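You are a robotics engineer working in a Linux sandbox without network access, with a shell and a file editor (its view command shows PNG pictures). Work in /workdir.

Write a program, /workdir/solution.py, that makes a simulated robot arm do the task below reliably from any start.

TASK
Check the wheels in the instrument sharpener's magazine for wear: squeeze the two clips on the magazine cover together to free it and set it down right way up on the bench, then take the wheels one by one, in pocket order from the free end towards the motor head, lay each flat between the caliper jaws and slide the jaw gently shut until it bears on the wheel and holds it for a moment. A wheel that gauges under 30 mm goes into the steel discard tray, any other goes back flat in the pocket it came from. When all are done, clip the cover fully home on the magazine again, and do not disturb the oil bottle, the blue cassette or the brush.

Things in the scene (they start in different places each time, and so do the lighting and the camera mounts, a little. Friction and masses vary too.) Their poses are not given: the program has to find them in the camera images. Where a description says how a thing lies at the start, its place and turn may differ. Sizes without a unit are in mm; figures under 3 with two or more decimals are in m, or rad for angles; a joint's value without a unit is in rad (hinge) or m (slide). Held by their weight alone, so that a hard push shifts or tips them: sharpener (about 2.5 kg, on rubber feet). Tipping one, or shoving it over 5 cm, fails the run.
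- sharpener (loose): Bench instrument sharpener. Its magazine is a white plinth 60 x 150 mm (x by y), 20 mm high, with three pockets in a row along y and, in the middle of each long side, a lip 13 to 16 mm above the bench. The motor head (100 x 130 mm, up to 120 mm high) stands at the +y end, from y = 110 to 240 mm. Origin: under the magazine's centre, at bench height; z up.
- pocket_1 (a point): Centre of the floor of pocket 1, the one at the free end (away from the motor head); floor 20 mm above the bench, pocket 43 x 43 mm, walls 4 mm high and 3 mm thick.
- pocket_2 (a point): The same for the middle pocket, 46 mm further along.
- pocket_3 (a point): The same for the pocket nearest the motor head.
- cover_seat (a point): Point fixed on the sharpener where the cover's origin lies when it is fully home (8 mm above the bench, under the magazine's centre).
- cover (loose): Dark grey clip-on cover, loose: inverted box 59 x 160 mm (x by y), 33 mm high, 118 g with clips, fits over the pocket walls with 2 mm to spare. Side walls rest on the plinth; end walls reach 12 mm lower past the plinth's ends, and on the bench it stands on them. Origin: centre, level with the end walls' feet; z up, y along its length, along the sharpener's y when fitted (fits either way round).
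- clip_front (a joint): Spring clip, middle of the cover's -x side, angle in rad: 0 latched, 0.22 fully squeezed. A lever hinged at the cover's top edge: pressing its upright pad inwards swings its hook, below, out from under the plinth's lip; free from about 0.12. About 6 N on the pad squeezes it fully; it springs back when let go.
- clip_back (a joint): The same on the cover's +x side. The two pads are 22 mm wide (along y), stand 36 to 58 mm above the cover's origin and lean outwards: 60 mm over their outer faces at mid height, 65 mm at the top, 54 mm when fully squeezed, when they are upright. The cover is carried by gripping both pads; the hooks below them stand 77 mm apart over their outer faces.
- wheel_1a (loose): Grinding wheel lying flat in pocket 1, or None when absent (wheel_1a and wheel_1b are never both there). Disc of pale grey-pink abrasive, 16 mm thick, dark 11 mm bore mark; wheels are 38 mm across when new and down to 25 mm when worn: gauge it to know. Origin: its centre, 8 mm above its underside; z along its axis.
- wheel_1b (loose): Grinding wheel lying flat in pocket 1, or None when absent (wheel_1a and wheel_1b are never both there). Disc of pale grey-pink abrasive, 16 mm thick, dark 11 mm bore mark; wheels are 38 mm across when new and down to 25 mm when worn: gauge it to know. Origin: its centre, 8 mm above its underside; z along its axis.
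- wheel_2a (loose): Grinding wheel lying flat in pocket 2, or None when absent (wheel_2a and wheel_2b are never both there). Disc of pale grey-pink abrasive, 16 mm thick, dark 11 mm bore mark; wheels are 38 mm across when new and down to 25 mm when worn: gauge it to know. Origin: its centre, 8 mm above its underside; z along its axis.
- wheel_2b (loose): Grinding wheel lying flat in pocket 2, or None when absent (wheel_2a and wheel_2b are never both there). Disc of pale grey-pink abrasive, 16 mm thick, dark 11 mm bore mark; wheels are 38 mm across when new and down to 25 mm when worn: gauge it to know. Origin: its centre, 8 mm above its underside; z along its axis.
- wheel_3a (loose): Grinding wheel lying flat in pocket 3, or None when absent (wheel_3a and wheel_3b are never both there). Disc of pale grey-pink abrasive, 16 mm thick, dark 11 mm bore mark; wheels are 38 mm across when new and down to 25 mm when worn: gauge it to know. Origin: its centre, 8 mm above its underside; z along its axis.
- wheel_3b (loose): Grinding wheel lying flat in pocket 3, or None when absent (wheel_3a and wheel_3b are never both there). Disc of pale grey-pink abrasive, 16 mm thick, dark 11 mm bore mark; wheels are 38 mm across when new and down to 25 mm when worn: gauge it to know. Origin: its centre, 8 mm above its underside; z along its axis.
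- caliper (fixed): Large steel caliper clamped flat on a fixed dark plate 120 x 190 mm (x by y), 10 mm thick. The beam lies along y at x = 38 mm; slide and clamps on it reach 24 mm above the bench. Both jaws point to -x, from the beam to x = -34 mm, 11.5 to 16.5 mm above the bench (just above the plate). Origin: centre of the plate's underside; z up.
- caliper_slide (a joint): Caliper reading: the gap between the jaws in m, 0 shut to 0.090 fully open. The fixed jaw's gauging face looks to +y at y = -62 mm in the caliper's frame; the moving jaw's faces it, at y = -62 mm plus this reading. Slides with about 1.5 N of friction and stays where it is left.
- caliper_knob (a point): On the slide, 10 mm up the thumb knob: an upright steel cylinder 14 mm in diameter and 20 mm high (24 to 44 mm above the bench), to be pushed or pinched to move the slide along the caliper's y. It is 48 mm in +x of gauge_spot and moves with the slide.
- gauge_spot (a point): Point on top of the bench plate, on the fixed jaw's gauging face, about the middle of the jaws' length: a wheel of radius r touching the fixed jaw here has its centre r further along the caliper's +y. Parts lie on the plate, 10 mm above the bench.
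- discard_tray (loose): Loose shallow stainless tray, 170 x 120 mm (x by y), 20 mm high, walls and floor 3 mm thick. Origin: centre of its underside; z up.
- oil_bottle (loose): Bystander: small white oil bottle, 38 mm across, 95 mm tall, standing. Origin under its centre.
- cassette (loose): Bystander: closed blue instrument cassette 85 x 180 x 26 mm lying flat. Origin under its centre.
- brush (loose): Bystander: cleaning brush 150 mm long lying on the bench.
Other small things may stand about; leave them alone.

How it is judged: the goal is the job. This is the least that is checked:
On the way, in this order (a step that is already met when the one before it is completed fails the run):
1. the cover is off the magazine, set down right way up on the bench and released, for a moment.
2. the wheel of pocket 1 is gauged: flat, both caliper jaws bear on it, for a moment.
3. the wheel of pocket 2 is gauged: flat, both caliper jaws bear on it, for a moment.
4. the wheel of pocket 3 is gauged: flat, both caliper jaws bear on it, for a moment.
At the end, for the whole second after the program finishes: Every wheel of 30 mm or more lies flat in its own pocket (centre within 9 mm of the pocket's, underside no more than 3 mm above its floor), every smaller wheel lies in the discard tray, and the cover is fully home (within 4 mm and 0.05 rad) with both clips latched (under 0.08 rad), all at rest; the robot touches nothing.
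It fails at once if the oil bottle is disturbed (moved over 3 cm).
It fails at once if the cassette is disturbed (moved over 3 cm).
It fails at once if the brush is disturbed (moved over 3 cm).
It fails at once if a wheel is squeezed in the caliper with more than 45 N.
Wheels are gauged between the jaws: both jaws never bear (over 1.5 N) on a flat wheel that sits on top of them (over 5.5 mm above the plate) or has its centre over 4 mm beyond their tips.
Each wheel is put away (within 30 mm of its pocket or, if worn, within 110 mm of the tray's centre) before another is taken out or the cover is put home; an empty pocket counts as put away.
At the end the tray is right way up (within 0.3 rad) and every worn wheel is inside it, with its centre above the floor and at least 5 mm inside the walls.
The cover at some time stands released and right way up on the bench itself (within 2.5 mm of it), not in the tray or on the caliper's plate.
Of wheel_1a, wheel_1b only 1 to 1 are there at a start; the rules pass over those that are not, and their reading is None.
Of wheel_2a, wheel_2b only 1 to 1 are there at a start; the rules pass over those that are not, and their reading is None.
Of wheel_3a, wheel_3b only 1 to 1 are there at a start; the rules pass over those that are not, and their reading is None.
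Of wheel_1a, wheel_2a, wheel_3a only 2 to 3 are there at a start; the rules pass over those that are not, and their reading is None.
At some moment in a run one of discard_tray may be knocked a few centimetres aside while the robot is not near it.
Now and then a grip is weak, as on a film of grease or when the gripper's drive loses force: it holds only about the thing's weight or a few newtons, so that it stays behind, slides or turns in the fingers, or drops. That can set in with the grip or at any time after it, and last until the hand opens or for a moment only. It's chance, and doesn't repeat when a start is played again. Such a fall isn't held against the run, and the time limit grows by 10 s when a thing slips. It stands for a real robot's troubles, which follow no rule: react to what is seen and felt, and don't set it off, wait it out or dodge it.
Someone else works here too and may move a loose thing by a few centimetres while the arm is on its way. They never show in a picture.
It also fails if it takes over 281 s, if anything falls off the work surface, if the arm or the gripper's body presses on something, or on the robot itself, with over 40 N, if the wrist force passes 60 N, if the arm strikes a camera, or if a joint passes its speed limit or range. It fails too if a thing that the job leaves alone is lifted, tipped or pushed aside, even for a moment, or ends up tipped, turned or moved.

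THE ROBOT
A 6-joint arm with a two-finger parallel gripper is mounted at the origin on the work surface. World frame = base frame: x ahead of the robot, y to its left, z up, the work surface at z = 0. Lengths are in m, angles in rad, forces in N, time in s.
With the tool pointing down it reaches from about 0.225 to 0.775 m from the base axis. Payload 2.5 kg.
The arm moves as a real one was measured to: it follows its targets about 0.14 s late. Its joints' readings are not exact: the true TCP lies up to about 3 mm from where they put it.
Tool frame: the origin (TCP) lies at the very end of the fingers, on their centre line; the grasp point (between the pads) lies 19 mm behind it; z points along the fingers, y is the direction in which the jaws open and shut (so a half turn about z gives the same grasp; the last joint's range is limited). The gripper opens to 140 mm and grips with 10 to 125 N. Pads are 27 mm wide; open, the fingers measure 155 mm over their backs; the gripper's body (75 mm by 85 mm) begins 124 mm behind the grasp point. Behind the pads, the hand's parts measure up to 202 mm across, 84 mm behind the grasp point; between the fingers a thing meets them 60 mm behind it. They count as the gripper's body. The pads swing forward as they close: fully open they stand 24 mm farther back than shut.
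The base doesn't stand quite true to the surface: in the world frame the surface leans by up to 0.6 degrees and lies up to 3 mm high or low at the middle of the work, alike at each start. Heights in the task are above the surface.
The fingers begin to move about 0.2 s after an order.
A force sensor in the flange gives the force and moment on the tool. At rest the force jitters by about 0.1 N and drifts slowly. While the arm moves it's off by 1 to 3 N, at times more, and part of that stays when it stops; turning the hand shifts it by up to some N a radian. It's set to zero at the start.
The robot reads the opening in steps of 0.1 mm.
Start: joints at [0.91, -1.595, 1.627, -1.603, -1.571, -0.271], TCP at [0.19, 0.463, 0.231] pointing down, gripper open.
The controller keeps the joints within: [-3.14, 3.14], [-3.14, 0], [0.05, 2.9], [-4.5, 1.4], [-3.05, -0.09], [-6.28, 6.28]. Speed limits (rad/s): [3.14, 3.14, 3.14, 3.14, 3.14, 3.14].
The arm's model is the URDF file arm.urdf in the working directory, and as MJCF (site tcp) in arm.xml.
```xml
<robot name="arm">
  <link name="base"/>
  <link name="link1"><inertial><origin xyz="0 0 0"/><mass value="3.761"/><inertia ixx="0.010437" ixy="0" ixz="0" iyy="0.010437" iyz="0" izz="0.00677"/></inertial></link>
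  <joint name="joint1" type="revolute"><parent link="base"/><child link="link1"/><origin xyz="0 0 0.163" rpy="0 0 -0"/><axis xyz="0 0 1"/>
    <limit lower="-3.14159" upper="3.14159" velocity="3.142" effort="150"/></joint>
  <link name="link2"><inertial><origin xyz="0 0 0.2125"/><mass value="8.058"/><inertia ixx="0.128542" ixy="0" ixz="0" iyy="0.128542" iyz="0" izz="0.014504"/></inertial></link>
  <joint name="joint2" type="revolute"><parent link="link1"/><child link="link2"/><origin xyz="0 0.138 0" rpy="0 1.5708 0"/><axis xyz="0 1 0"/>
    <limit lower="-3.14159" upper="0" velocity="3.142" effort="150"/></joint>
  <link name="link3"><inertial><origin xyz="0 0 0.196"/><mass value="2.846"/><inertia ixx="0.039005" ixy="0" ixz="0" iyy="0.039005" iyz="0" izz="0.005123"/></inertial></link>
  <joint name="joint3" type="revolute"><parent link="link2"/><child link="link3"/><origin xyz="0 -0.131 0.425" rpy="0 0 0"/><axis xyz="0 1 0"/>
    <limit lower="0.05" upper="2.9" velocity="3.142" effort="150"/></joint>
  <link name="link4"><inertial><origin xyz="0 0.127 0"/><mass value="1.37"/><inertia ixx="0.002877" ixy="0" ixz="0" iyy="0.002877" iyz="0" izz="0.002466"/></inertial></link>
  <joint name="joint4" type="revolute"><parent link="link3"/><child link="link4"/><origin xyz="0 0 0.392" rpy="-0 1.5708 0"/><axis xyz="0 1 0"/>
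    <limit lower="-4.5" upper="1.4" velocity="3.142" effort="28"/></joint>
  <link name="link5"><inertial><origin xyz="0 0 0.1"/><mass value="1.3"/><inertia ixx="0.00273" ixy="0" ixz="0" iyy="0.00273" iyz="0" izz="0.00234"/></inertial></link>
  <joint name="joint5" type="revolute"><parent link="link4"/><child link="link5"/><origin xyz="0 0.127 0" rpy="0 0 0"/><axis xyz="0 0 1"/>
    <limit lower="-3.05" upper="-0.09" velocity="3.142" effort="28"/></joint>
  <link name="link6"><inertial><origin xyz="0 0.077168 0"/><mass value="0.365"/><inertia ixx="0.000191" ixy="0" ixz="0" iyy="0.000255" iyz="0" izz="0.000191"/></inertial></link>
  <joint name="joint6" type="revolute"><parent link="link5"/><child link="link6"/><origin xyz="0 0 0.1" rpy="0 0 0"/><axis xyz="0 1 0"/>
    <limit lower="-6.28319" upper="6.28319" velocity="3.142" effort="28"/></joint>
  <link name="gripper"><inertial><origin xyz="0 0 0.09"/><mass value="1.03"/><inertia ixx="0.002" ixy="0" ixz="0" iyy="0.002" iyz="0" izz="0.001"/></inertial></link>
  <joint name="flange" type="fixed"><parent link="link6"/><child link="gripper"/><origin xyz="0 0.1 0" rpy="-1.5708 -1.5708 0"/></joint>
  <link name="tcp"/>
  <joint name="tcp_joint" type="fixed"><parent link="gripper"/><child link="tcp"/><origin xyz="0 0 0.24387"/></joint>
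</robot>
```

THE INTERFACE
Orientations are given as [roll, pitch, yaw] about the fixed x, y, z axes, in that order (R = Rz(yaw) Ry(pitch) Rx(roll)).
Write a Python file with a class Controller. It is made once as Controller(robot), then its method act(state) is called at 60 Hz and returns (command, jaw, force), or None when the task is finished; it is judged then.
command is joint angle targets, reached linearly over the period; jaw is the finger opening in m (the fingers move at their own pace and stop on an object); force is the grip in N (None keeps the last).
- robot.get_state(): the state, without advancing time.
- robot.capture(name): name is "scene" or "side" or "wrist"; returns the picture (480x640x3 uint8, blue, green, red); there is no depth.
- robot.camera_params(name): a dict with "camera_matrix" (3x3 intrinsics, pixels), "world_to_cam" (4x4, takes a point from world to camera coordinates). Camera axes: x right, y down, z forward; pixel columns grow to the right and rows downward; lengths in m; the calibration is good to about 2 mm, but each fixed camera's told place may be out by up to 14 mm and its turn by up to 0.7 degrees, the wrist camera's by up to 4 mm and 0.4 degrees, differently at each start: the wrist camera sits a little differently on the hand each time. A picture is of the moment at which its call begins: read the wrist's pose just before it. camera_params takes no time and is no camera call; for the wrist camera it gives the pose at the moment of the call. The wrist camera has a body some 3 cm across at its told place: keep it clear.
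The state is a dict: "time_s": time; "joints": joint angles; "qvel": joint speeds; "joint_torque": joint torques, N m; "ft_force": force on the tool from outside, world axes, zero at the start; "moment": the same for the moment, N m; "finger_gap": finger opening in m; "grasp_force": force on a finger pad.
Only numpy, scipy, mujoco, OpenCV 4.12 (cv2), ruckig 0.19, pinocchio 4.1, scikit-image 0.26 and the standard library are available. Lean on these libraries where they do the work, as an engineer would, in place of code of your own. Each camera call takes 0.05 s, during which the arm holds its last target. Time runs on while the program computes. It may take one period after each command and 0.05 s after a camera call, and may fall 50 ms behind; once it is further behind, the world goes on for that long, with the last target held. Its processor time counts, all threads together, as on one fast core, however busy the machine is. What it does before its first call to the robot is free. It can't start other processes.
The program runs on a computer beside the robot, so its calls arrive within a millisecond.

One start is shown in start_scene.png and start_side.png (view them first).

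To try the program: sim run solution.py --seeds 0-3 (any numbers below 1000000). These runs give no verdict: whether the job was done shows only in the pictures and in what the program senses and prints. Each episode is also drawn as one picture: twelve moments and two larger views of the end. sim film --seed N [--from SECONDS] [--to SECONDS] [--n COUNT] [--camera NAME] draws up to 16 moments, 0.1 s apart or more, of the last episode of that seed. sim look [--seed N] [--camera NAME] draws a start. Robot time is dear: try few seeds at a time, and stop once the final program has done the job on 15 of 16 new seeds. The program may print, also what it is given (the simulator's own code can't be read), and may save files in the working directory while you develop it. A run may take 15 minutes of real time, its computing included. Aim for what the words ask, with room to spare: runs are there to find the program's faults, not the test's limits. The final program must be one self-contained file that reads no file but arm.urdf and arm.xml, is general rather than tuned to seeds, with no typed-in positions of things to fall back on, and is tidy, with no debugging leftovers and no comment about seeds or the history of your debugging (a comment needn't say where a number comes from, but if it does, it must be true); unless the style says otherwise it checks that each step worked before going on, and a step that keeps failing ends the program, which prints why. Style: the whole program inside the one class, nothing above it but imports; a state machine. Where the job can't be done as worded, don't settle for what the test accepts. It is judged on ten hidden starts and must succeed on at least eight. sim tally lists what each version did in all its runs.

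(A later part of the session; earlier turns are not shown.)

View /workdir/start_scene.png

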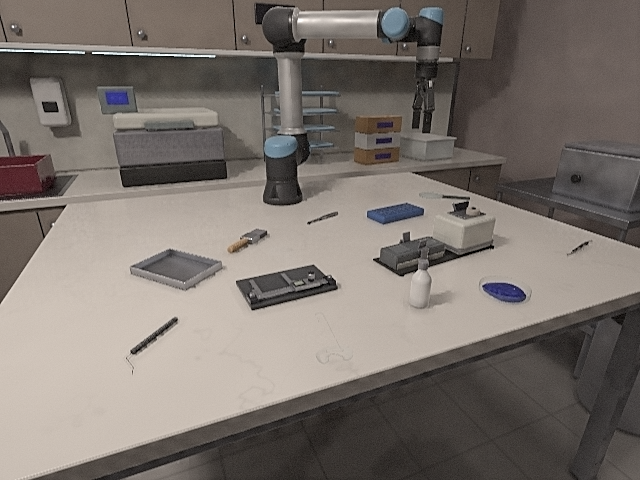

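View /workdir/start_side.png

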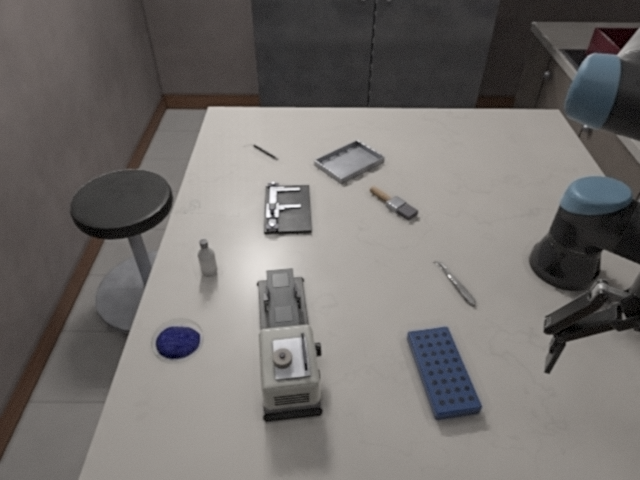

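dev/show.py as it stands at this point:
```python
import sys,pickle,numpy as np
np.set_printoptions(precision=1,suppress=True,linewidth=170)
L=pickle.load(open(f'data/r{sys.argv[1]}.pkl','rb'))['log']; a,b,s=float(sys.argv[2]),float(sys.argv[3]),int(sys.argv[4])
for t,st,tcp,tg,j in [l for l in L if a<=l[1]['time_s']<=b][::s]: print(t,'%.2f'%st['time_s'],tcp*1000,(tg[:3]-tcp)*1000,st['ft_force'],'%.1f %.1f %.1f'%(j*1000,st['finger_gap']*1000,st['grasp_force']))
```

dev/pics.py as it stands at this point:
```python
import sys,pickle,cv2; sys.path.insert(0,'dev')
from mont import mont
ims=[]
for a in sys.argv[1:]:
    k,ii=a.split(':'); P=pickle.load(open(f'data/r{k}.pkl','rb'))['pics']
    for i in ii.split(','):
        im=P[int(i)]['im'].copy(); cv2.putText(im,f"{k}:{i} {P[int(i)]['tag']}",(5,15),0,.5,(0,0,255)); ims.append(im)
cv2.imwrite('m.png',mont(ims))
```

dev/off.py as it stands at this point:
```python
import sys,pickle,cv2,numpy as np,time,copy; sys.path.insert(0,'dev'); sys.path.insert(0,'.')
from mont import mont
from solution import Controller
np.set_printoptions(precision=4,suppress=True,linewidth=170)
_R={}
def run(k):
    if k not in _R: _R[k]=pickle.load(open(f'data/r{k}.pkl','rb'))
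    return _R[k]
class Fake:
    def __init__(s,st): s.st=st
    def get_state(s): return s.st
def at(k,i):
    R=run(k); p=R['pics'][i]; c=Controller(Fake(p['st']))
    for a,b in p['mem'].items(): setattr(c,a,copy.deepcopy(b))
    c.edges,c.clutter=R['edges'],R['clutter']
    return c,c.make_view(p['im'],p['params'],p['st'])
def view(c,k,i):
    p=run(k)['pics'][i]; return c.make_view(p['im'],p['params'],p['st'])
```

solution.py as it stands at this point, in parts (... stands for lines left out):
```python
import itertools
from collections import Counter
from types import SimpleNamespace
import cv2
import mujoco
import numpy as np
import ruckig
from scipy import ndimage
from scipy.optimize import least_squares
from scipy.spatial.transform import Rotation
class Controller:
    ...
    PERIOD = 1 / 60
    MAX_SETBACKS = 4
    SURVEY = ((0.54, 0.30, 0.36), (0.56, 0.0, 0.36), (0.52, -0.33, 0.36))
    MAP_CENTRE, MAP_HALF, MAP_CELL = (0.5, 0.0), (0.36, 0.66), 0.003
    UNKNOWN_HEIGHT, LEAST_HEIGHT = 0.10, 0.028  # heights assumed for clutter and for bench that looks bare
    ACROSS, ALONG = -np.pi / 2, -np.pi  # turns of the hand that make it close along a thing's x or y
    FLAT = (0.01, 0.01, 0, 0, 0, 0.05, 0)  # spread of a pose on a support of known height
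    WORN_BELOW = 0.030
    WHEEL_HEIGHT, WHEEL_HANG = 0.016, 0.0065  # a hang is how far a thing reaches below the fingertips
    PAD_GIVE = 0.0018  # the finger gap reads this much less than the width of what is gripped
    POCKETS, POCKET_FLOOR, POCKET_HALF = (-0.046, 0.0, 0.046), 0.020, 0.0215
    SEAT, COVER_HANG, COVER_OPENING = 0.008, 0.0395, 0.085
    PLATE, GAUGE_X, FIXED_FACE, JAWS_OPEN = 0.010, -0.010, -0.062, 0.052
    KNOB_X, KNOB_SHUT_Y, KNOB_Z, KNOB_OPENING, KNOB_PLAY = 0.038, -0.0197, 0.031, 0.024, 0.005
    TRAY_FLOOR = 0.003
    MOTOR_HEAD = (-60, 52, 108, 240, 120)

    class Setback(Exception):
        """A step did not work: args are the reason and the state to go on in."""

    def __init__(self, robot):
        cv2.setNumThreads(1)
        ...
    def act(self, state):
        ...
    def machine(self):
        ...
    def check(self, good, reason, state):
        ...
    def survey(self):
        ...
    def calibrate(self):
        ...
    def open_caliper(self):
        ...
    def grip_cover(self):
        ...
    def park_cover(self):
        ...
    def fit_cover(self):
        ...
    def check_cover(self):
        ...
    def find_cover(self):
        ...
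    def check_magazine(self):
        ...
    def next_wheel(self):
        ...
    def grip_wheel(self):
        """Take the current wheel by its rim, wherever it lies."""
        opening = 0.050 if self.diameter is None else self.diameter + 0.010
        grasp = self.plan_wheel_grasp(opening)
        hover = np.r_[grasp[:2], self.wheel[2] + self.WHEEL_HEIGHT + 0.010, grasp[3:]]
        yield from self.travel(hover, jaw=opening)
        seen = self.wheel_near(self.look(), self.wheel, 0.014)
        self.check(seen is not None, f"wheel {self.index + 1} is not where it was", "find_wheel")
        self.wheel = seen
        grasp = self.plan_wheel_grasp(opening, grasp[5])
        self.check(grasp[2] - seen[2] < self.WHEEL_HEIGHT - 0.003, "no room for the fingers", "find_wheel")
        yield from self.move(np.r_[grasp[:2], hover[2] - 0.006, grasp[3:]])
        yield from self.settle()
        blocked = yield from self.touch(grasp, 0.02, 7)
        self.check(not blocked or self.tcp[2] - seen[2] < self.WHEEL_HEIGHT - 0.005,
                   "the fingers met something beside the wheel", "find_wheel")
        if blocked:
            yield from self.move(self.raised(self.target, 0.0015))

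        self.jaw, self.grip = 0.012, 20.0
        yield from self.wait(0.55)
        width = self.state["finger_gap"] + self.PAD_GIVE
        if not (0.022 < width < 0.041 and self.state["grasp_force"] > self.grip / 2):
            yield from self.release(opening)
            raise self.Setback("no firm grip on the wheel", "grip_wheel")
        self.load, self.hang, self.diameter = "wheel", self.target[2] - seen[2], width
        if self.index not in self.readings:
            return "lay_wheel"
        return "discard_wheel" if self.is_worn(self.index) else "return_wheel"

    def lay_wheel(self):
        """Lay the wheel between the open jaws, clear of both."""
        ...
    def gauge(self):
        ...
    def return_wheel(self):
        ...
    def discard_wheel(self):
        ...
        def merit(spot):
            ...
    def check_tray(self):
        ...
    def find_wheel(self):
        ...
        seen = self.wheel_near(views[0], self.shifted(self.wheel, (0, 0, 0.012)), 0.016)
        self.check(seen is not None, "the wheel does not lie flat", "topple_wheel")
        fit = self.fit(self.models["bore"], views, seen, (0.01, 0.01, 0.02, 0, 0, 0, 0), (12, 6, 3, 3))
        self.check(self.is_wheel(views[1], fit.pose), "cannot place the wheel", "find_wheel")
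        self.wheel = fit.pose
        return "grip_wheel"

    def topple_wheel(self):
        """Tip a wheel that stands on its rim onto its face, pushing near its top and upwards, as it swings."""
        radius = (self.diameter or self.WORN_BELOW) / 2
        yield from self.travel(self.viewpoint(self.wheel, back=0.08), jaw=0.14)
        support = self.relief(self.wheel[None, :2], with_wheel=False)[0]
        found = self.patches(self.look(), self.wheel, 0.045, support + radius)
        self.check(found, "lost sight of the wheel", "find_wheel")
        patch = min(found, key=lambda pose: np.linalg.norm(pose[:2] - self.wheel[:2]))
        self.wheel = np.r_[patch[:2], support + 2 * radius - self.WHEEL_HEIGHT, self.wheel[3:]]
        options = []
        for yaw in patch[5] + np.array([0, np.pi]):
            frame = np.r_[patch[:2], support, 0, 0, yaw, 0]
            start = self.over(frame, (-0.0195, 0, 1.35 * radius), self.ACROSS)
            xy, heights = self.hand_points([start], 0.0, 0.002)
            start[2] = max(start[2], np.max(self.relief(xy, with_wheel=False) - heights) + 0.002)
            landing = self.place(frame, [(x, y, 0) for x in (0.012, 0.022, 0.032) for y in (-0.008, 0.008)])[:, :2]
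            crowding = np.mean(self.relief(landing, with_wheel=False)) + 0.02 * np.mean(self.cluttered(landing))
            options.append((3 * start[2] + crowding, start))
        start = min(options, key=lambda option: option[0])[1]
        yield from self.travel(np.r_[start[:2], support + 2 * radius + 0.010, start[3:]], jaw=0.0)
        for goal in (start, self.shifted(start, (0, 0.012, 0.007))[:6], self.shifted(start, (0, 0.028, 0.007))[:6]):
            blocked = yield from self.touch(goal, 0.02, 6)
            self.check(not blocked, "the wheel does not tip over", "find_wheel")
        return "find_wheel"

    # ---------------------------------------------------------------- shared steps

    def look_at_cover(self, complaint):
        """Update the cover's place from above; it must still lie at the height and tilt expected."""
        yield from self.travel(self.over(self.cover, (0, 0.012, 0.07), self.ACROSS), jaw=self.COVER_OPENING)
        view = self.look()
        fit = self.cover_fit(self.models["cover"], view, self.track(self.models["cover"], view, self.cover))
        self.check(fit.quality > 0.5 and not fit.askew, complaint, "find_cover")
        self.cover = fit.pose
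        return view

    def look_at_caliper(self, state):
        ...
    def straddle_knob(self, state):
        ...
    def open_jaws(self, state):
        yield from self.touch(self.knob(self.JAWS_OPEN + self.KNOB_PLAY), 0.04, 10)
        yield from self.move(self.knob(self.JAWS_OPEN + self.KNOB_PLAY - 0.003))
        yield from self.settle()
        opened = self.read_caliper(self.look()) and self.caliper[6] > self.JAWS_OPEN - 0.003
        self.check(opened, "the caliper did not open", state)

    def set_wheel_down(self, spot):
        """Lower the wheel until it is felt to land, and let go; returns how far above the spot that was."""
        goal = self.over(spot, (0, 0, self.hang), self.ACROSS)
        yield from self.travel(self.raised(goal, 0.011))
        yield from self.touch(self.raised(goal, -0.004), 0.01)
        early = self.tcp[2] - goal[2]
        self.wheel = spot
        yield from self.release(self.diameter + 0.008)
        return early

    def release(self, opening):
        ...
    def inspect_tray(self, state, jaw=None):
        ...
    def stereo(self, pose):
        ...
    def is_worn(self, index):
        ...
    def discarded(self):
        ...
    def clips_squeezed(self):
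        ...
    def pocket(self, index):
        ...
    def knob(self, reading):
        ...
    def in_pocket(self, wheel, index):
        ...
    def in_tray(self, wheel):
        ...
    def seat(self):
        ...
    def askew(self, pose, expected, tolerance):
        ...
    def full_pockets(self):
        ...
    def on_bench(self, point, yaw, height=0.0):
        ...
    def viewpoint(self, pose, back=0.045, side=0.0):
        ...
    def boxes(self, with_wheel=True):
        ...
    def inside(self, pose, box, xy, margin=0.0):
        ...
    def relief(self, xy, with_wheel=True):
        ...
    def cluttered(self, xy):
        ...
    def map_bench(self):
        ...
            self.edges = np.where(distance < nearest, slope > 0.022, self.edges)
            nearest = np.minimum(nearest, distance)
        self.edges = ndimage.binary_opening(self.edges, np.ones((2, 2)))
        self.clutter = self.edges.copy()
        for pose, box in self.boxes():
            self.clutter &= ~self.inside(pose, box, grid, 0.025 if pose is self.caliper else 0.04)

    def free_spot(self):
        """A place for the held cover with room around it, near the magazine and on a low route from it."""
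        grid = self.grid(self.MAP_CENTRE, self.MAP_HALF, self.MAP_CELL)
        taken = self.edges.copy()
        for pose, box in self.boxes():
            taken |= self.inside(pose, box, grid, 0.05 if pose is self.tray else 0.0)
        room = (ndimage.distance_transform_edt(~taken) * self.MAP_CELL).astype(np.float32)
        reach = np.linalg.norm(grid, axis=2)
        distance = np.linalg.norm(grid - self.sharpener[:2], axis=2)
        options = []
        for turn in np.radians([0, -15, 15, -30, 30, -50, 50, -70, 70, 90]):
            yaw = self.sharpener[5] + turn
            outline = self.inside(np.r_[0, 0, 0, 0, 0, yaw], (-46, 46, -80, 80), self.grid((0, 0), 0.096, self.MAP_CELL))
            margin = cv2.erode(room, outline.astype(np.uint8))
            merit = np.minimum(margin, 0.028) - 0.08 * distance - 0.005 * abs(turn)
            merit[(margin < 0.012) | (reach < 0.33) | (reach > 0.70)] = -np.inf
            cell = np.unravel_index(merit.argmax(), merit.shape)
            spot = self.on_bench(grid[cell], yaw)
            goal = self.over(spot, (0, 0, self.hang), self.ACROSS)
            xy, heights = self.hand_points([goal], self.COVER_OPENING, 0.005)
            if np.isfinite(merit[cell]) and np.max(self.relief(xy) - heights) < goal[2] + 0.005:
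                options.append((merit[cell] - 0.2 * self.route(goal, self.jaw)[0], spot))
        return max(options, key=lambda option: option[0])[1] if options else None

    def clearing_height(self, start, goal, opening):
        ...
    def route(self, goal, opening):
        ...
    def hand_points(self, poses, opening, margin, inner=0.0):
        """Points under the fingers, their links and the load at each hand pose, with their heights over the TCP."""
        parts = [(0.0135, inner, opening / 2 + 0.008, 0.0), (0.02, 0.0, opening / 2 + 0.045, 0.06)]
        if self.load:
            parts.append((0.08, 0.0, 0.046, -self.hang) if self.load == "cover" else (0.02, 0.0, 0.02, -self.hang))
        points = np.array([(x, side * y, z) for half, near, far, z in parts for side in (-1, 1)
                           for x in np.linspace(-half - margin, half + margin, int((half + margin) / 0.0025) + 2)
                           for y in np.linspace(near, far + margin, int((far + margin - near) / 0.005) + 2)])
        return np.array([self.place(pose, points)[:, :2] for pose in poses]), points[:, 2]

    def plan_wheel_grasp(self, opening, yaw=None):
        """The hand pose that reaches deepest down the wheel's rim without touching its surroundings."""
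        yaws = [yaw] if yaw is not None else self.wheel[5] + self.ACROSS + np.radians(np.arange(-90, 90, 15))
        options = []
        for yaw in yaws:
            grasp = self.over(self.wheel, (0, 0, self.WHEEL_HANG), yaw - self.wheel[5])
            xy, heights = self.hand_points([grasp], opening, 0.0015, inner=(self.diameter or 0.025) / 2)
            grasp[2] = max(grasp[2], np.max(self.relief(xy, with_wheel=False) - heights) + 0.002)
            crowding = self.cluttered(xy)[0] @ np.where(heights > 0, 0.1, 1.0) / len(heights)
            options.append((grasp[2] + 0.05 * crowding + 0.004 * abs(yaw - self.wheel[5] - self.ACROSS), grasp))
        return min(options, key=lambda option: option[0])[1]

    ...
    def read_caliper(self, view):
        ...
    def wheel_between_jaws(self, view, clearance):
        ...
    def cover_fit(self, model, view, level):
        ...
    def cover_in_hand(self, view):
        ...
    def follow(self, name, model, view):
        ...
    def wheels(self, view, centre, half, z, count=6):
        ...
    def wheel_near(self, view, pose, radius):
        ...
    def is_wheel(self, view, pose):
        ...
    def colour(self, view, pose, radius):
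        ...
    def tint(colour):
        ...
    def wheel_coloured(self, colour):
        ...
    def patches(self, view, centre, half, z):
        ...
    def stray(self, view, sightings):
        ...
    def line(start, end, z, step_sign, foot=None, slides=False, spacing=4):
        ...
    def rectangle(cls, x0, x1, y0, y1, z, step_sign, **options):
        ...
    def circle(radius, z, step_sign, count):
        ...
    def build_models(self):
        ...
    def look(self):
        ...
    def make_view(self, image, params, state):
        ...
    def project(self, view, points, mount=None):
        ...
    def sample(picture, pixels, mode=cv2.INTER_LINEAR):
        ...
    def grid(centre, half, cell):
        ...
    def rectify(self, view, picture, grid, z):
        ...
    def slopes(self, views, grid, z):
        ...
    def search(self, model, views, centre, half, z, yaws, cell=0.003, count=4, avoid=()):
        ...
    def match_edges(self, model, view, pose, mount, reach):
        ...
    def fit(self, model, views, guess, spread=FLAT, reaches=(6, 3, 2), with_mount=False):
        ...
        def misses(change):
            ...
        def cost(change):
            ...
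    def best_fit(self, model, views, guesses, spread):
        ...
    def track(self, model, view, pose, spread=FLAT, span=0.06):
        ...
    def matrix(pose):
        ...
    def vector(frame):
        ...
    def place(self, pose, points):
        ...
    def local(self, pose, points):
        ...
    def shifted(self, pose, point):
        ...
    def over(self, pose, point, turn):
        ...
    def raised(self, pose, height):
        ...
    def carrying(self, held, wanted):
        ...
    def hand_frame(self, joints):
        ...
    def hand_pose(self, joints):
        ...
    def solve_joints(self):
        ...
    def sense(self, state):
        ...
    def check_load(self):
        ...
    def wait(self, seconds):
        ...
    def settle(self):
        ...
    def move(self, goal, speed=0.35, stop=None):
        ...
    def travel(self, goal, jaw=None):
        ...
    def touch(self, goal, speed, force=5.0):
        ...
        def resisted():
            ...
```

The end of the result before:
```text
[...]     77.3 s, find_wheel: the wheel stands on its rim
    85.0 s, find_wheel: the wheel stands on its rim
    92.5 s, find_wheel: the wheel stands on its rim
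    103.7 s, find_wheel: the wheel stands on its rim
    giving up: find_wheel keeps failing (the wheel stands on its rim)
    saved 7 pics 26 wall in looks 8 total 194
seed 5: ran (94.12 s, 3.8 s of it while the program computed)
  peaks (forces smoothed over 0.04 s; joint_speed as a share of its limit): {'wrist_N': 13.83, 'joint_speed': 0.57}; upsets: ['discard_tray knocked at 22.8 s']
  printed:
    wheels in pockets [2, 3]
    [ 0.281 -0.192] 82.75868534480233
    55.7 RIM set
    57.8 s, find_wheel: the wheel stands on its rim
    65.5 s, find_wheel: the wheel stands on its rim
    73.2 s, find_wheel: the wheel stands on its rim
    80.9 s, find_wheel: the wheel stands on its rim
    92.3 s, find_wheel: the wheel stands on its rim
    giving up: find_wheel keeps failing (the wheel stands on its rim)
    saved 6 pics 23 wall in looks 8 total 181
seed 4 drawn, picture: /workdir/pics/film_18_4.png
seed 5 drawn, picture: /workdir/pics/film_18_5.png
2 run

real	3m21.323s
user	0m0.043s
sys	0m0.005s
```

```bash
cd /workdir; sed -n '/find_wheel/,$p' data/r6.txt | cut -c1-130 | head -32; python3 dev/show.py 6 61 65 8; python3 dev/pics.py 6:14,15,16,17,18,19 7:18,19,20; sim film --seed 5 --from 62 --to 64.6 --n 12 --camera wrist
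```

View /workdir/m.png

```text
55.7 >> find_wheel 1
57.8   pic 14
57.8 !! the wheel stands on its rim
57.8 >> topple_wheel 1
58.8   pic 15
61.9   touch False left 0.05 [ 0.2713 -0.2066  0.0242] gf 0.0
62.8   touch False left 0.06 [ 0.2784 -0.1969  0.0312] gf 0.0
63.8   touch False left 0.06 [ 0.2878 -0.184   0.0312] gf 0.0
63.8 >> find_wheel 1
65.5   pic 16
65.5 !! the wheel stands on its rim
65.5 >> topple_wheel 1
66.6   pic 17
69.7   touch False left 0.06 [ 0.2839 -0.1887  0.0242] gf 0.0
70.5   touch False left 0.07 [ 0.291  -0.179   0.0311] gf 0.0
71.5   touch False left 0.06 [ 0.3005 -0.1662  0.0311] gf 0.0
71.5 >> find_wheel 1
73.2   pic 18
73.2 !! the wheel stands on its rim
73.2 >> topple_wheel 1
74.2   pic 19
77.3   touch False left 0.06 [ 0.2972 -0.1712  0.0241] gf 0.0
78.2   touch False left 0.06 [ 0.3041 -0.1614  0.031 ] gf 0.0
79.2   touch False left 0.08 [ 0.3133 -0.1484  0.031 ] gf 0.0
79.2 >> find_wheel 1
80.9   pic 20
80.9 !! the wheel stands on its rim
80.9 >> topple_wheel 1
81.9   pic 21
86.9   touch False left 0.06 [ 0.3324 -0.1217  0.024 ] gf 0.0
87.7   touch False left 0.04 [ 0.3254 -0.1314  0.0309] gf 0.0
88.8   touch False left 0.08 [ 0.3159 -0.1443  0.0309] gf 0.0
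topple_wheel 61.01 [ 271.4 -206.6   38.9] [ 0. -0. -3.] [ 4.7 -3.9  0.7] 0.0 0.0 0.0
topple_wheel 61.14 [ 271.4 -206.6   36.3] [-0.   0.  -3.1] [ 5.6 -3.9  1. ] 0.0 0.0 0.0
topple_wheel 61.27 [ 271.4 -206.6   33.6] [-0.  -0.  -3.1] [ 5.8 -4.1  0.9] 0.0 0.0 0.0
topple_wheel 61.41 [ 271.4 -206.6   30.9] [-0.  0. -3.] [ 5.5 -3.7  0.6] 0.0 0.0 0.0
topple_wheel 61.54 [ 271.4 -206.6   28.3] [ 0.   0.  -3.1] [ 5.6 -4.   0.6] 0.0 0.0 0.0
topple_wheel 61.67 [ 271.4 -206.6   25.7] [ 0.  -0.  -1.4] [ 5.1 -4.1  0.7] 0.0 0.0 0.0
topple_wheel 61.81 [ 271.3 -206.6   24.4] [ 0.  -0.  -0.2] [ 5.1 -4.   0.5] 0.0 0.0 0.0
topple_wheel 61.94 [ 271.3 -206.6   24.2] [0.1 0.  0. ] [ 5.4 -4.1  0.6] 0.0 0.0 0.0
topple_wheel 62.08 [ 271.5 -206.3   24.4] [1.5 2.  1.5] [ 5.2 -4.5  0.1] 0.0 0.0 0.0
topple_wheel 62.21 [ 272.9 -204.5   25.7] [2.1 2.9 2.1] [ 4.4 -3.7 -0.2] 0.0 0.0 0.0
topple_wheel 62.34 [ 274.8 -201.9   27.6] [2.2 3.  2.2] [ 5.7 -4.   0. ] 0.0 0.0 0.0
topple_wheel 62.48 [ 276.7 -199.3   29.4] [1.8 2.4 1.8] [ 4.9 -3.7  0.3] 0.0 -0.0 0.0
topple_wheel 62.61 [ 278.1 -197.5   30.8] [0.4 0.5 0.4] [ 4.5 -4.   0.5] 0.0 -0.0 0.0
topple_wheel 62.74 [ 278.4 -197.    31.2] [0.  0.1 0. ] [ 5.5 -4.3 -0. ] 0.0 -0.0 0.0
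topple_wheel 62.88 [ 278.4 -196.9   31.2] [1.  1.3 0. ] [ 5.2 -4.4  0.2] 0.0 -0.0 0.0
topple_wheel 63.01 [ 279.4 -195.6   31.2] [2.  2.7 0. ] [ 5.7 -4.3  0.1] 0.0 -0.0 0.0
topple_wheel 63.14 [ 281.2 -193.3   31.2] [ 2.2  3.  -0. ] [ 5.5 -4.5  0.1] 0.0 -0.0 0.0
topple_wheel 63.27 [ 283.  -190.7   31.2] [ 2.2  3.1 -0. ] [ 4.9 -3.8  0.2] 0.0 -0.0 0.0
topple_wheel 63.41 [ 285.  -188.    31.2] [ 2.2  3.1 -0. ] [ 4.9 -4.6  0.9] 0.0 -0.0 0.0
topple_wheel 63.54 [ 286.8 -185.4   31.2] [1.  1.4 0. ] [ 5.3 -3.9  0.4] 0.0 -0.0 0.0
topple_wheel 63.67 [ 287.7 -184.3   31.2] [ 0.2  0.3 -0. ] [ 5.3 -4.6 -0.1] 0.0 -0.0 0.0
find_wheel 63.81 [ 287.8 -184.    31.2] [0. 0. 0.] [ 5.  -4.5  0.2] 0.0 -0.0 0.0
find_wheel 63.94 [ 287.8 -184.    31.4] [ 0.1 -0.   4.3] [ 5.1 -4.3 -0.3] 0.0 -0.0 0.0
find_wheel 64.08 [ 287.7 -183.8   36.3] [ 0.2 -0.2 19.6] [ 4.1 -4.9 -2.2] 0.0 0.0 0.0
find_wheel 64.21 [ 287.8 -184.    54.4] [ 0.1 -0.  30.8] [ 5.2 -5.8 -2. ] 0.0 0.0 0.0
find_wheel 64.34 [ 288.1 -184.4   80.9] [-0.2  0.4 24.6] [ 6.1 -3.4 -0.8] 0.0 0.0 0.0
find_wheel 64.47 [ 288.2 -184.5  101.2] [-0.3  0.5  8.8] [ 6.6 -3.1  2. ] 0.0 -0.0 0.0
find_wheel 64.61 [ 288.  -184.2  108.5] [-1.3  0.7  2.9] [ 5.3 -3.8  0.8] 140.0 0.0 0.0
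find_wheel 64.74 [ 286.  -183.1  111.8] [-10.7   4.6  13.1] [ 6.4 -3.8 -1.1] 140.0 2.4 0.0
find_wheel 64.88 [ 275.6 -178.7  124.1] [-18.8   8.2  22.6] [ 5.6 -4.6 -1.1] 140.0 34.8 0.0
picture: /workdir/pics/part_1_5.png
```

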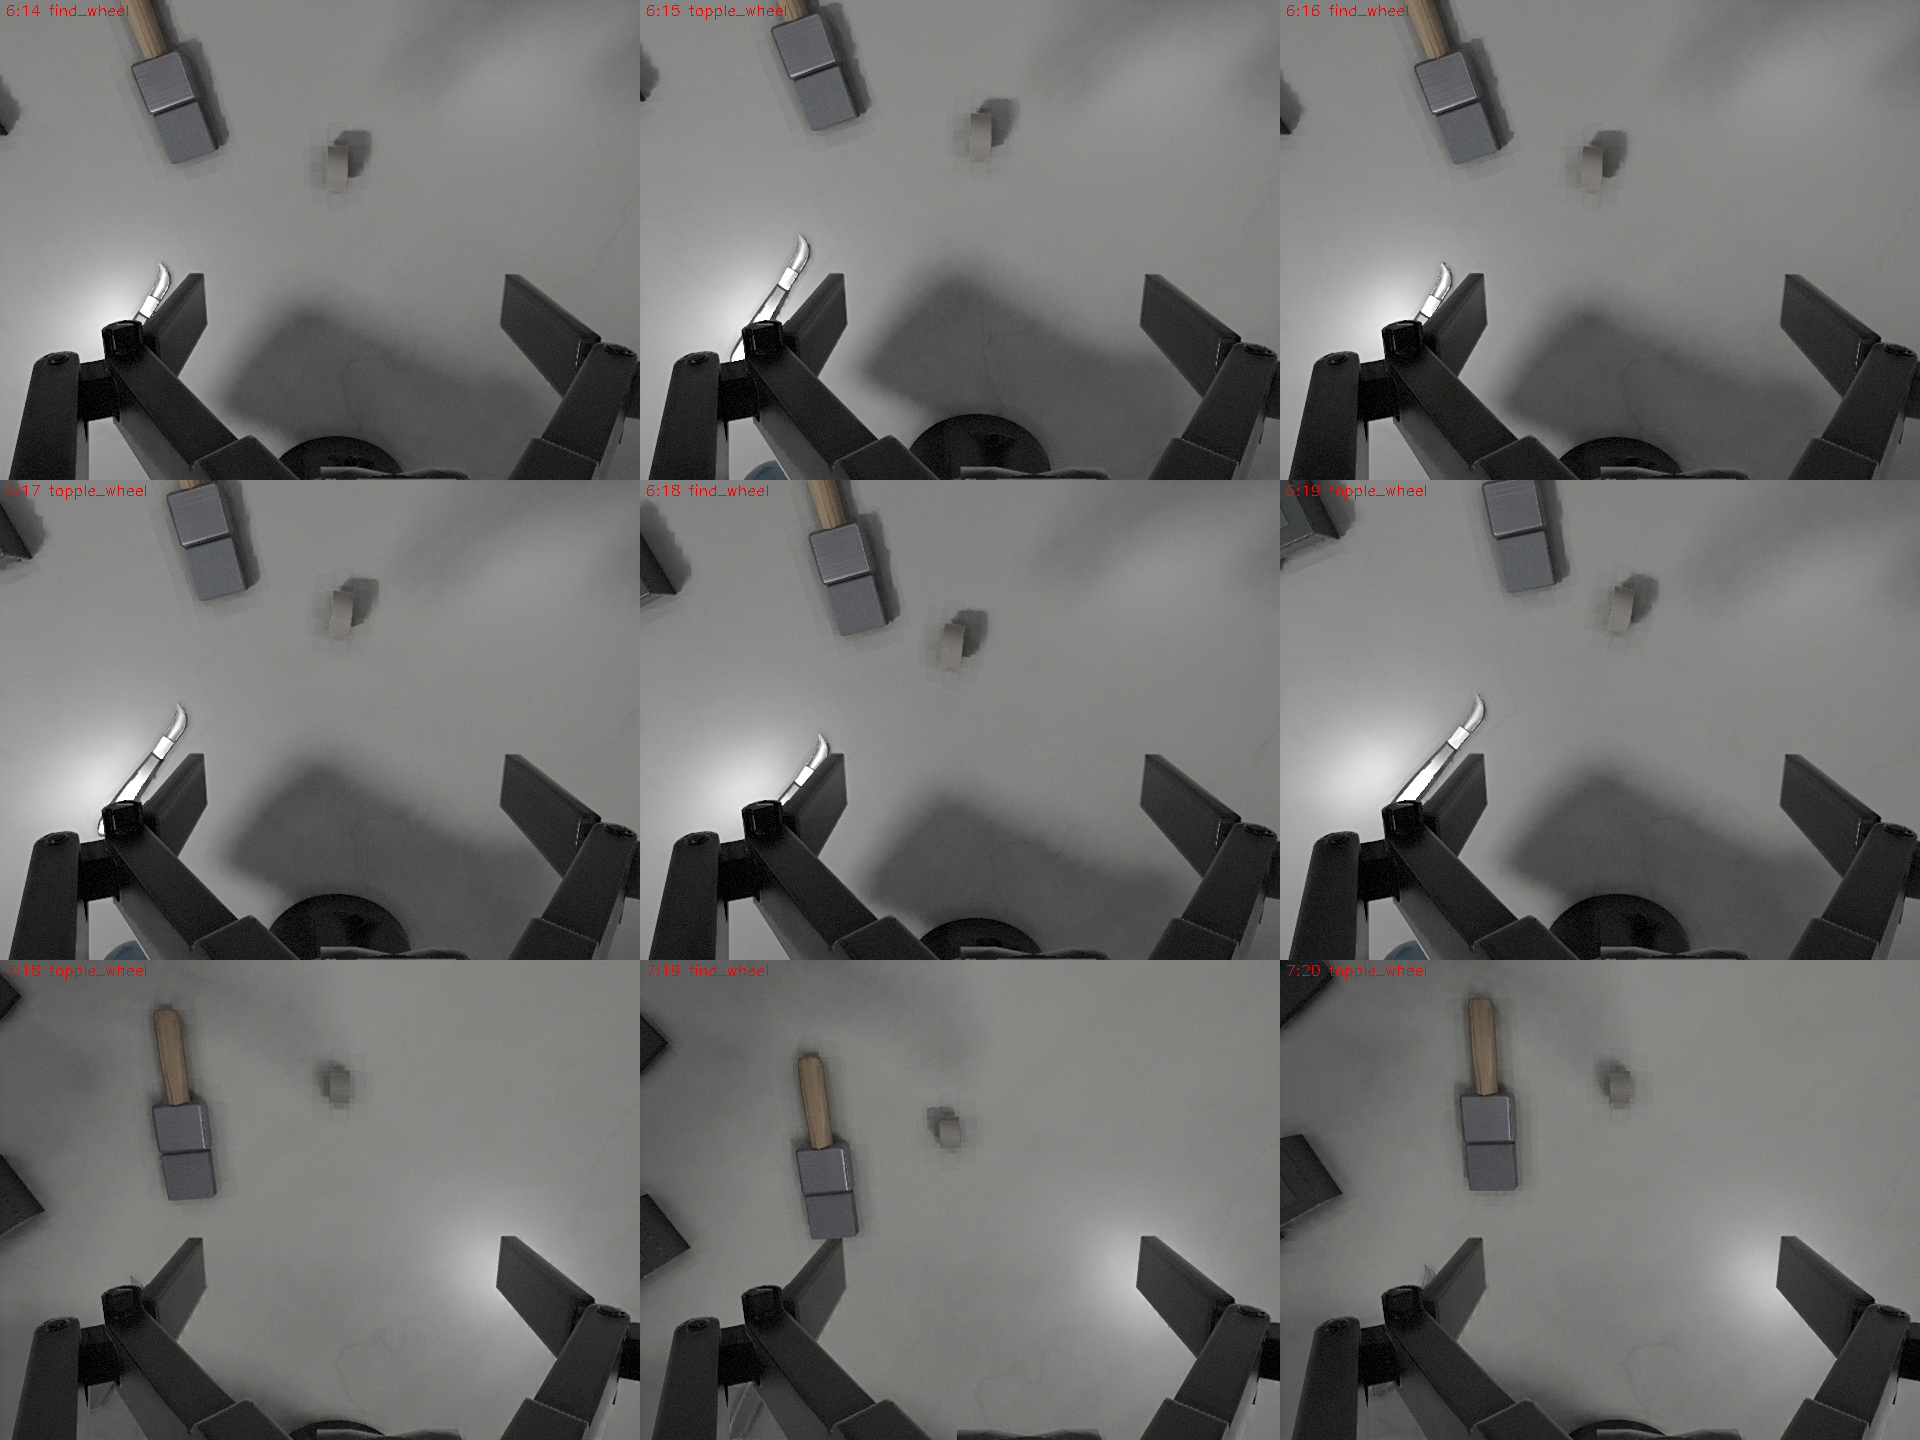

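```bash
cd /workdir; python3 - <<'E'
import re
s=open('solution.py').read()
def rep(a,b):
    global s
    assert s.count(a)==1,(s.count(a),a)
    s=s.replace(a,b)
def method(name,new):
    global s
    m=re.search(r'    def '+name+r'\(.*?(?=\n    def |\n    @|\n    # -----|\Z)',s,re.S); assert m,name
    s=s[:m.start()]+new.strip('\n')+'\n'+s[m.end():]
method('topple_wheel','''
    def topple_wheel(self):
        """Grip a wheel that stands on its rim, lean it past its tipping point over bare bench and let go.

        If it is hemmed in, it is only taken by its faces and stood in the open, for the next round.
        """
        radius = (self.diameter or self.WORN_BELOW) / 2
        yield from self.travel(self.viewpoint(self.wheel, back=0.08), jaw=0.14)
        support = self.relief(self.wheel[None, :2], with_wheel=False)[0]
        found = self.patches(self.look(), self.wheel, 0.045, support + radius)
        self.check(found, "lost sight of the wheel", "find_wheel")
        patch = min(found, key=lambda pose: np.linalg.norm(pose[:2] - self.wheel[:2]))
        self.wheel = np.r_[patch[:2], support, self.wheel[3:]]
        for turn, width, lean in ((0, 2 * radius, self.TOPPLE_LEAN), (self.ACROSS, self.WHEEL_HEIGHT, 0)):
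            grasp = self.over(patch, (0, 0, -0.004), turn)
            xy, heights = self.hand_points([grasp], width + 0.012, 0.0015, inner=width / 2)
            grasp[2] = max(grasp[2], np.max(self.relief(xy, with_wheel=False) - heights) + 0.002)
            if grasp[2] < patch[2] - 0.001 and not self.cluttered(xy[heights < 0.03]).any():
                break
        yield from self.travel(np.r_[grasp[:2], support + 2 * radius + 0.012, grasp[3:]], jaw=width + 0.012)
        blocked = yield from self.touch(grasp, 0.02, 7)
        self.check(not blocked, "the fingers met something beside the wheel", "find_wheel")
        yield from self.close_on_wheel(width - 0.006, width + 0.009, "find_wheel")

        goal = self.open_ground(lean)
        goal[2] += self.hang
        yield from self.travel(np.r_[goal[:2], goal[2] + 0.016, goal[3:]])
        yield from self.touch(np.r_[goal[:2], goal[2] - 0.006, goal[3:]], 0.012)
        self.wheel = self.on_bench(goal, self.sharpener[5])
        yield from self.release(width + 0.02)
        return "find_wheel"
''')
rep('''        self.jaw, self.grip = 0.012, 20.0
        yield from self.wait(0.55)
        width = self.state["finger_gap"] + self.PAD_GIVE
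        if not (0.022 < width < 0.041 and self.state["grasp_force"] > self.grip / 2):
            yield from self.release(opening)
            raise self.Setback("no firm grip on the wheel", "grip_wheel")
        self.load, self.hang, self.diameter = "wheel", self.target[2] - seen[2], width
''','''        self.diameter = yield from self.close_on_wheel(0.022, 0.041, "grip_wheel")
''')
rep('''    def set_wheel_down(self, spot):''','''    def close_on_wheel(self, least, most, state):
        """Close the fingers, which must meet something of the given width and hold it firmly; returns the width."""
        opening, self.jaw, self.grip = self.jaw, 0.008, 20.0
        yield from self.wait(0.55)
        width = self.state["finger_gap"] + self.PAD_GIVE
        if not (least < width < most and self.state["grasp_force"] > self.grip / 2):
            yield from self.release(opening)
            raise self.Setback("no firm grip on the wheel", state)
        self.load, self.hang = "wheel", self.target[2] - self.wheel[2]
        return width

    def set_wheel_down(self, spot):''')
rep('''    def free_spot(self):
        """A place for the held cover with room around it, near the magazine and on a low route from it."""
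        grid = self.grid(self.MAP_CENTRE, self.MAP_HALF, self.MAP_CELL)
        taken = self.edges.copy()
        for pose, box in self.boxes():
            taken |= self.inside(pose, box, grid, 0.05 if pose is self.tray else 0.0)
        room = (ndimage.distance_transform_edt(~taken) * self.MAP_CELL).astype(np.float32)
''','''    def room(self):
        """The map's grid, and how far each of its points is from anything on the bench."""
        grid = self.grid(self.MAP_CENTRE, self.MAP_HALF, self.MAP_CELL)
        taken = self.edges.copy()
        for pose, box in self.boxes():
            taken |= self.inside(pose, box, grid, 0.05 if pose is self.tray else 0.0)
        return grid, (ndimage.distance_transform_edt(~taken) * self.MAP_CELL).astype(np.float32)

    def open_ground(self, lean):
        """A hand pose on bare bench nearby, leaning away from its camera and from anything tall."""
        grid, room = self.room()
        reach = np.linalg.norm(grid, axis=2)
        merit = np.minimum(room, 0.07) - 0.08 * np.linalg.norm(grid - self.target[:2], axis=2)
        merit[(reach < 0.36) | (reach > 0.66)] = -np.inf
        point = grid[np.unravel_index(merit.argmax(), merit.shape)]
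        options = []
        for yaw in np.arange(-1.5 * np.pi, 0.5 * np.pi, np.pi / 8):
            goal = np.r_[self.on_bench(point, 0)[:3], 0, -lean, yaw]
            if 0.32 < np.linalg.norm(self.raised(goal, 0.34)[:2]) < 0.68:
                xy, heights = self.hand_points([goal], 0.06, 0.015)
                top = np.maximum(self.relief(xy), self.UNKNOWN_HEIGHT * self.cluttered(xy))
                options.append((np.max(top - heights) + 0.002 * abs(yaw - self.target[5]), goal))
        return min(options, key=lambda option: option[0])[1]

    def free_spot(self):
        """A place for the held cover with room around it, near the magazine and on a low route from it."""
        grid, room = self.room()
''')
rep('''        parts = [(0.0135, inner, opening / 2 + 0.008, 0.0), (0.02, 0.0, opening / 2 + 0.045, 0.06)]
''','''        parts = [(0.0135, inner, opening / 2 + 0.008, 0.0), (0.02, 0.0, opening / 2 + 0.045, 0.06)]
        if np.abs(np.array(poses)[:, 3:5]).max() > 0.1:
            parts += [(0.02, 0.0, 0.09, 0.10), (0.043, 0.0, 0.06, 0.143), (0.043, 0.0, 0.043, 0.2)]
''')
rep('''        return np.array([self.place(pose, points)[:, :2] for pose in poses]), points[:, 2]''','''        placed = np.array([self.place(pose, points) - (0, 0, pose[2]) for pose in poses])
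        return placed[..., :2], placed[..., 2]''')
rep('"""Points under the fingers, their links and the load at each hand pose','"""Points on the underside of the hand and its load at each hand pose')
rep("crowding = self.cluttered(xy)[0] @ np.where(heights > 0, 0.1, 1.0) / len(heights)","crowding = np.mean(self.cluttered(xy) * np.where(heights > 0.03, 0.1, 1.0))")
rep("    TRAY_FLOOR = 0.003\n","    TRAY_FLOOR, TOPPLE_LEAN = 0.003, 0.75\n")
open('solution.py','w').write(s)
E
cat > dev/t12.py <<'E'
from off import *
# dry run of the topple plan on saved pictures
for k,i in ((6,15),(7,18),(6,21)):
    c,v=at(k,i); c.look=lambda:v; c.state=dict(c.state); c.tcp=c.target[:3]
    def mv(goal,speed=0,stop=None):
        for t in np.linspace(c.target,goal,40): c.target=t; c.solve_joints()
        print('  move',goal,c.joints[[2,3,4,5]]); return False; yield
    def cl(a,b,s): c.load='wheel'; c.hang=c.target[2]-c.wheel[2]; print('close',a,b,c.hang); return; yield
    c.move=mv; c.close_on_wheel=cl; c.check_load=lambda:None
    t=time.time(); list(c.topple_wheel()); print(time.time()-t)
E
python3 dev/t12.py
```

```text
  move [ 0.2239 -0.1509  0.16    0.      0.     -0.5932] [ 2.2147 -1.5636 -1.5708 -0.5193]
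  move [ 0.2829 -0.1909  0.11    0.      0.     -2.2014] [ 2.2296 -1.8308 -1.5708  1.2043]
  move [ 0.2829 -0.1909  0.0472  0.      0.     -2.2014] [ 2.3602 -2.031  -1.5708  1.2043]
  move [ 0.2829 -0.1909  0.0143  0.      0.     -2.2014] [ 2.4215 -2.1487 -1.5708  1.2043]
close 0.027876000000000005 0.042876000000000004 0.012938
  move [ 0.2829 -0.1909  0.1231  0.      0.     -2.2014] [ 2.2003 -1.7923 -1.5708  1.2043]
  move [ 0.311  -0.183   0.1231  0.     -0.75   -4.3197] [ 1.6593 -1.1699 -1.4653  3.2555]
  move [ 0.311  -0.183   0.0301  0.     -0.75   -4.3197] [ 1.7909 -1.3995 -1.4653  3.2555]
  move [ 0.311  -0.183   0.0081  0.     -0.75   -4.3197] [ 1.8148 -1.4533 -1.4653  3.2555]
0.22373032569885254
  move [ 0.2407 -0.2133  0.16    0.      0.     -0.7251] [ 2.1453 -1.6607 -1.5708 -0.4297]
  move [ 0.3003 -0.2664  0.11    0.      0.     -2.2509] [ 2.1138 -1.8919 -1.5708  1.1851]
  move [ 0.3003 -0.2664  0.037   0.      0.     -2.2509] [ 2.25   -2.1161 -1.5708  1.1851]
  move [ 0.3003 -0.2664  0.0081  0.      0.     -2.2509] [ 2.2962 -2.2122 -1.5708  1.1851]
close 0.019824 0.034824 0.008912
  move [ 0.3003 -0.2664  0.0814  0.      0.     -2.2509] [ 2.1702 -1.9768 -1.5708  1.1851]
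  move [ 0.299  -0.267   0.0814  0.     -0.75   -3.927 ] [ 1.5065 -1.21   -1.6911  3.0115]
  move [ 0.299  -0.267   0.0241  0.     -0.75   -3.927 ] [ 1.5785 -1.3402 -1.6911  3.0115]
  move [ 0.299  -0.267   0.0021  0.     -0.75   -3.927 ] [ 1.6008 -1.389  -1.6911  3.0115]
0.3371737003326416
  move [ 0.2484 -0.1059  0.16    0.      0.     -0.4031] [ 2.2147 -1.5636 -1.5708 -0.5193]
  move [ 0.3209 -0.1375  0.11    0.      0.     -2.2022] [ 2.2155 -1.8412 -1.5708  1.4034]
  move [ 0.3209 -0.1375  0.047   0.      0.     -2.2022] [ 2.3449 -2.0414 -1.5708  1.4034]
  move [ 0.3209 -0.1375  0.014   0.      0.     -2.2022] [ 2.4051 -2.158  -1.5708  1.4034]
close 0.027876000000000005 0.042876000000000004 0.012938000000000002
  move [ 0.3209 -0.1375  0.1314  0.      0.     -2.2022] [ 2.1679 -1.7789 -1.5708  1.4034]
  move [ 0.374  -0.003   0.1314  0.     -0.75   -2.3562] [ 1.6942 -1.3211 -2.0441  2.5595]
  move [ 0.374  -0.003   0.0296  0.     -0.75   -2.3562] [ 1.8351 -1.5753 -2.0441  2.5595]
  move [ 0.374  -0.003   0.0076  0.     -0.75   -2.3562] [ 1.8576 -1.6299 -2.0441  2.5595]
0.3934602737426758
```

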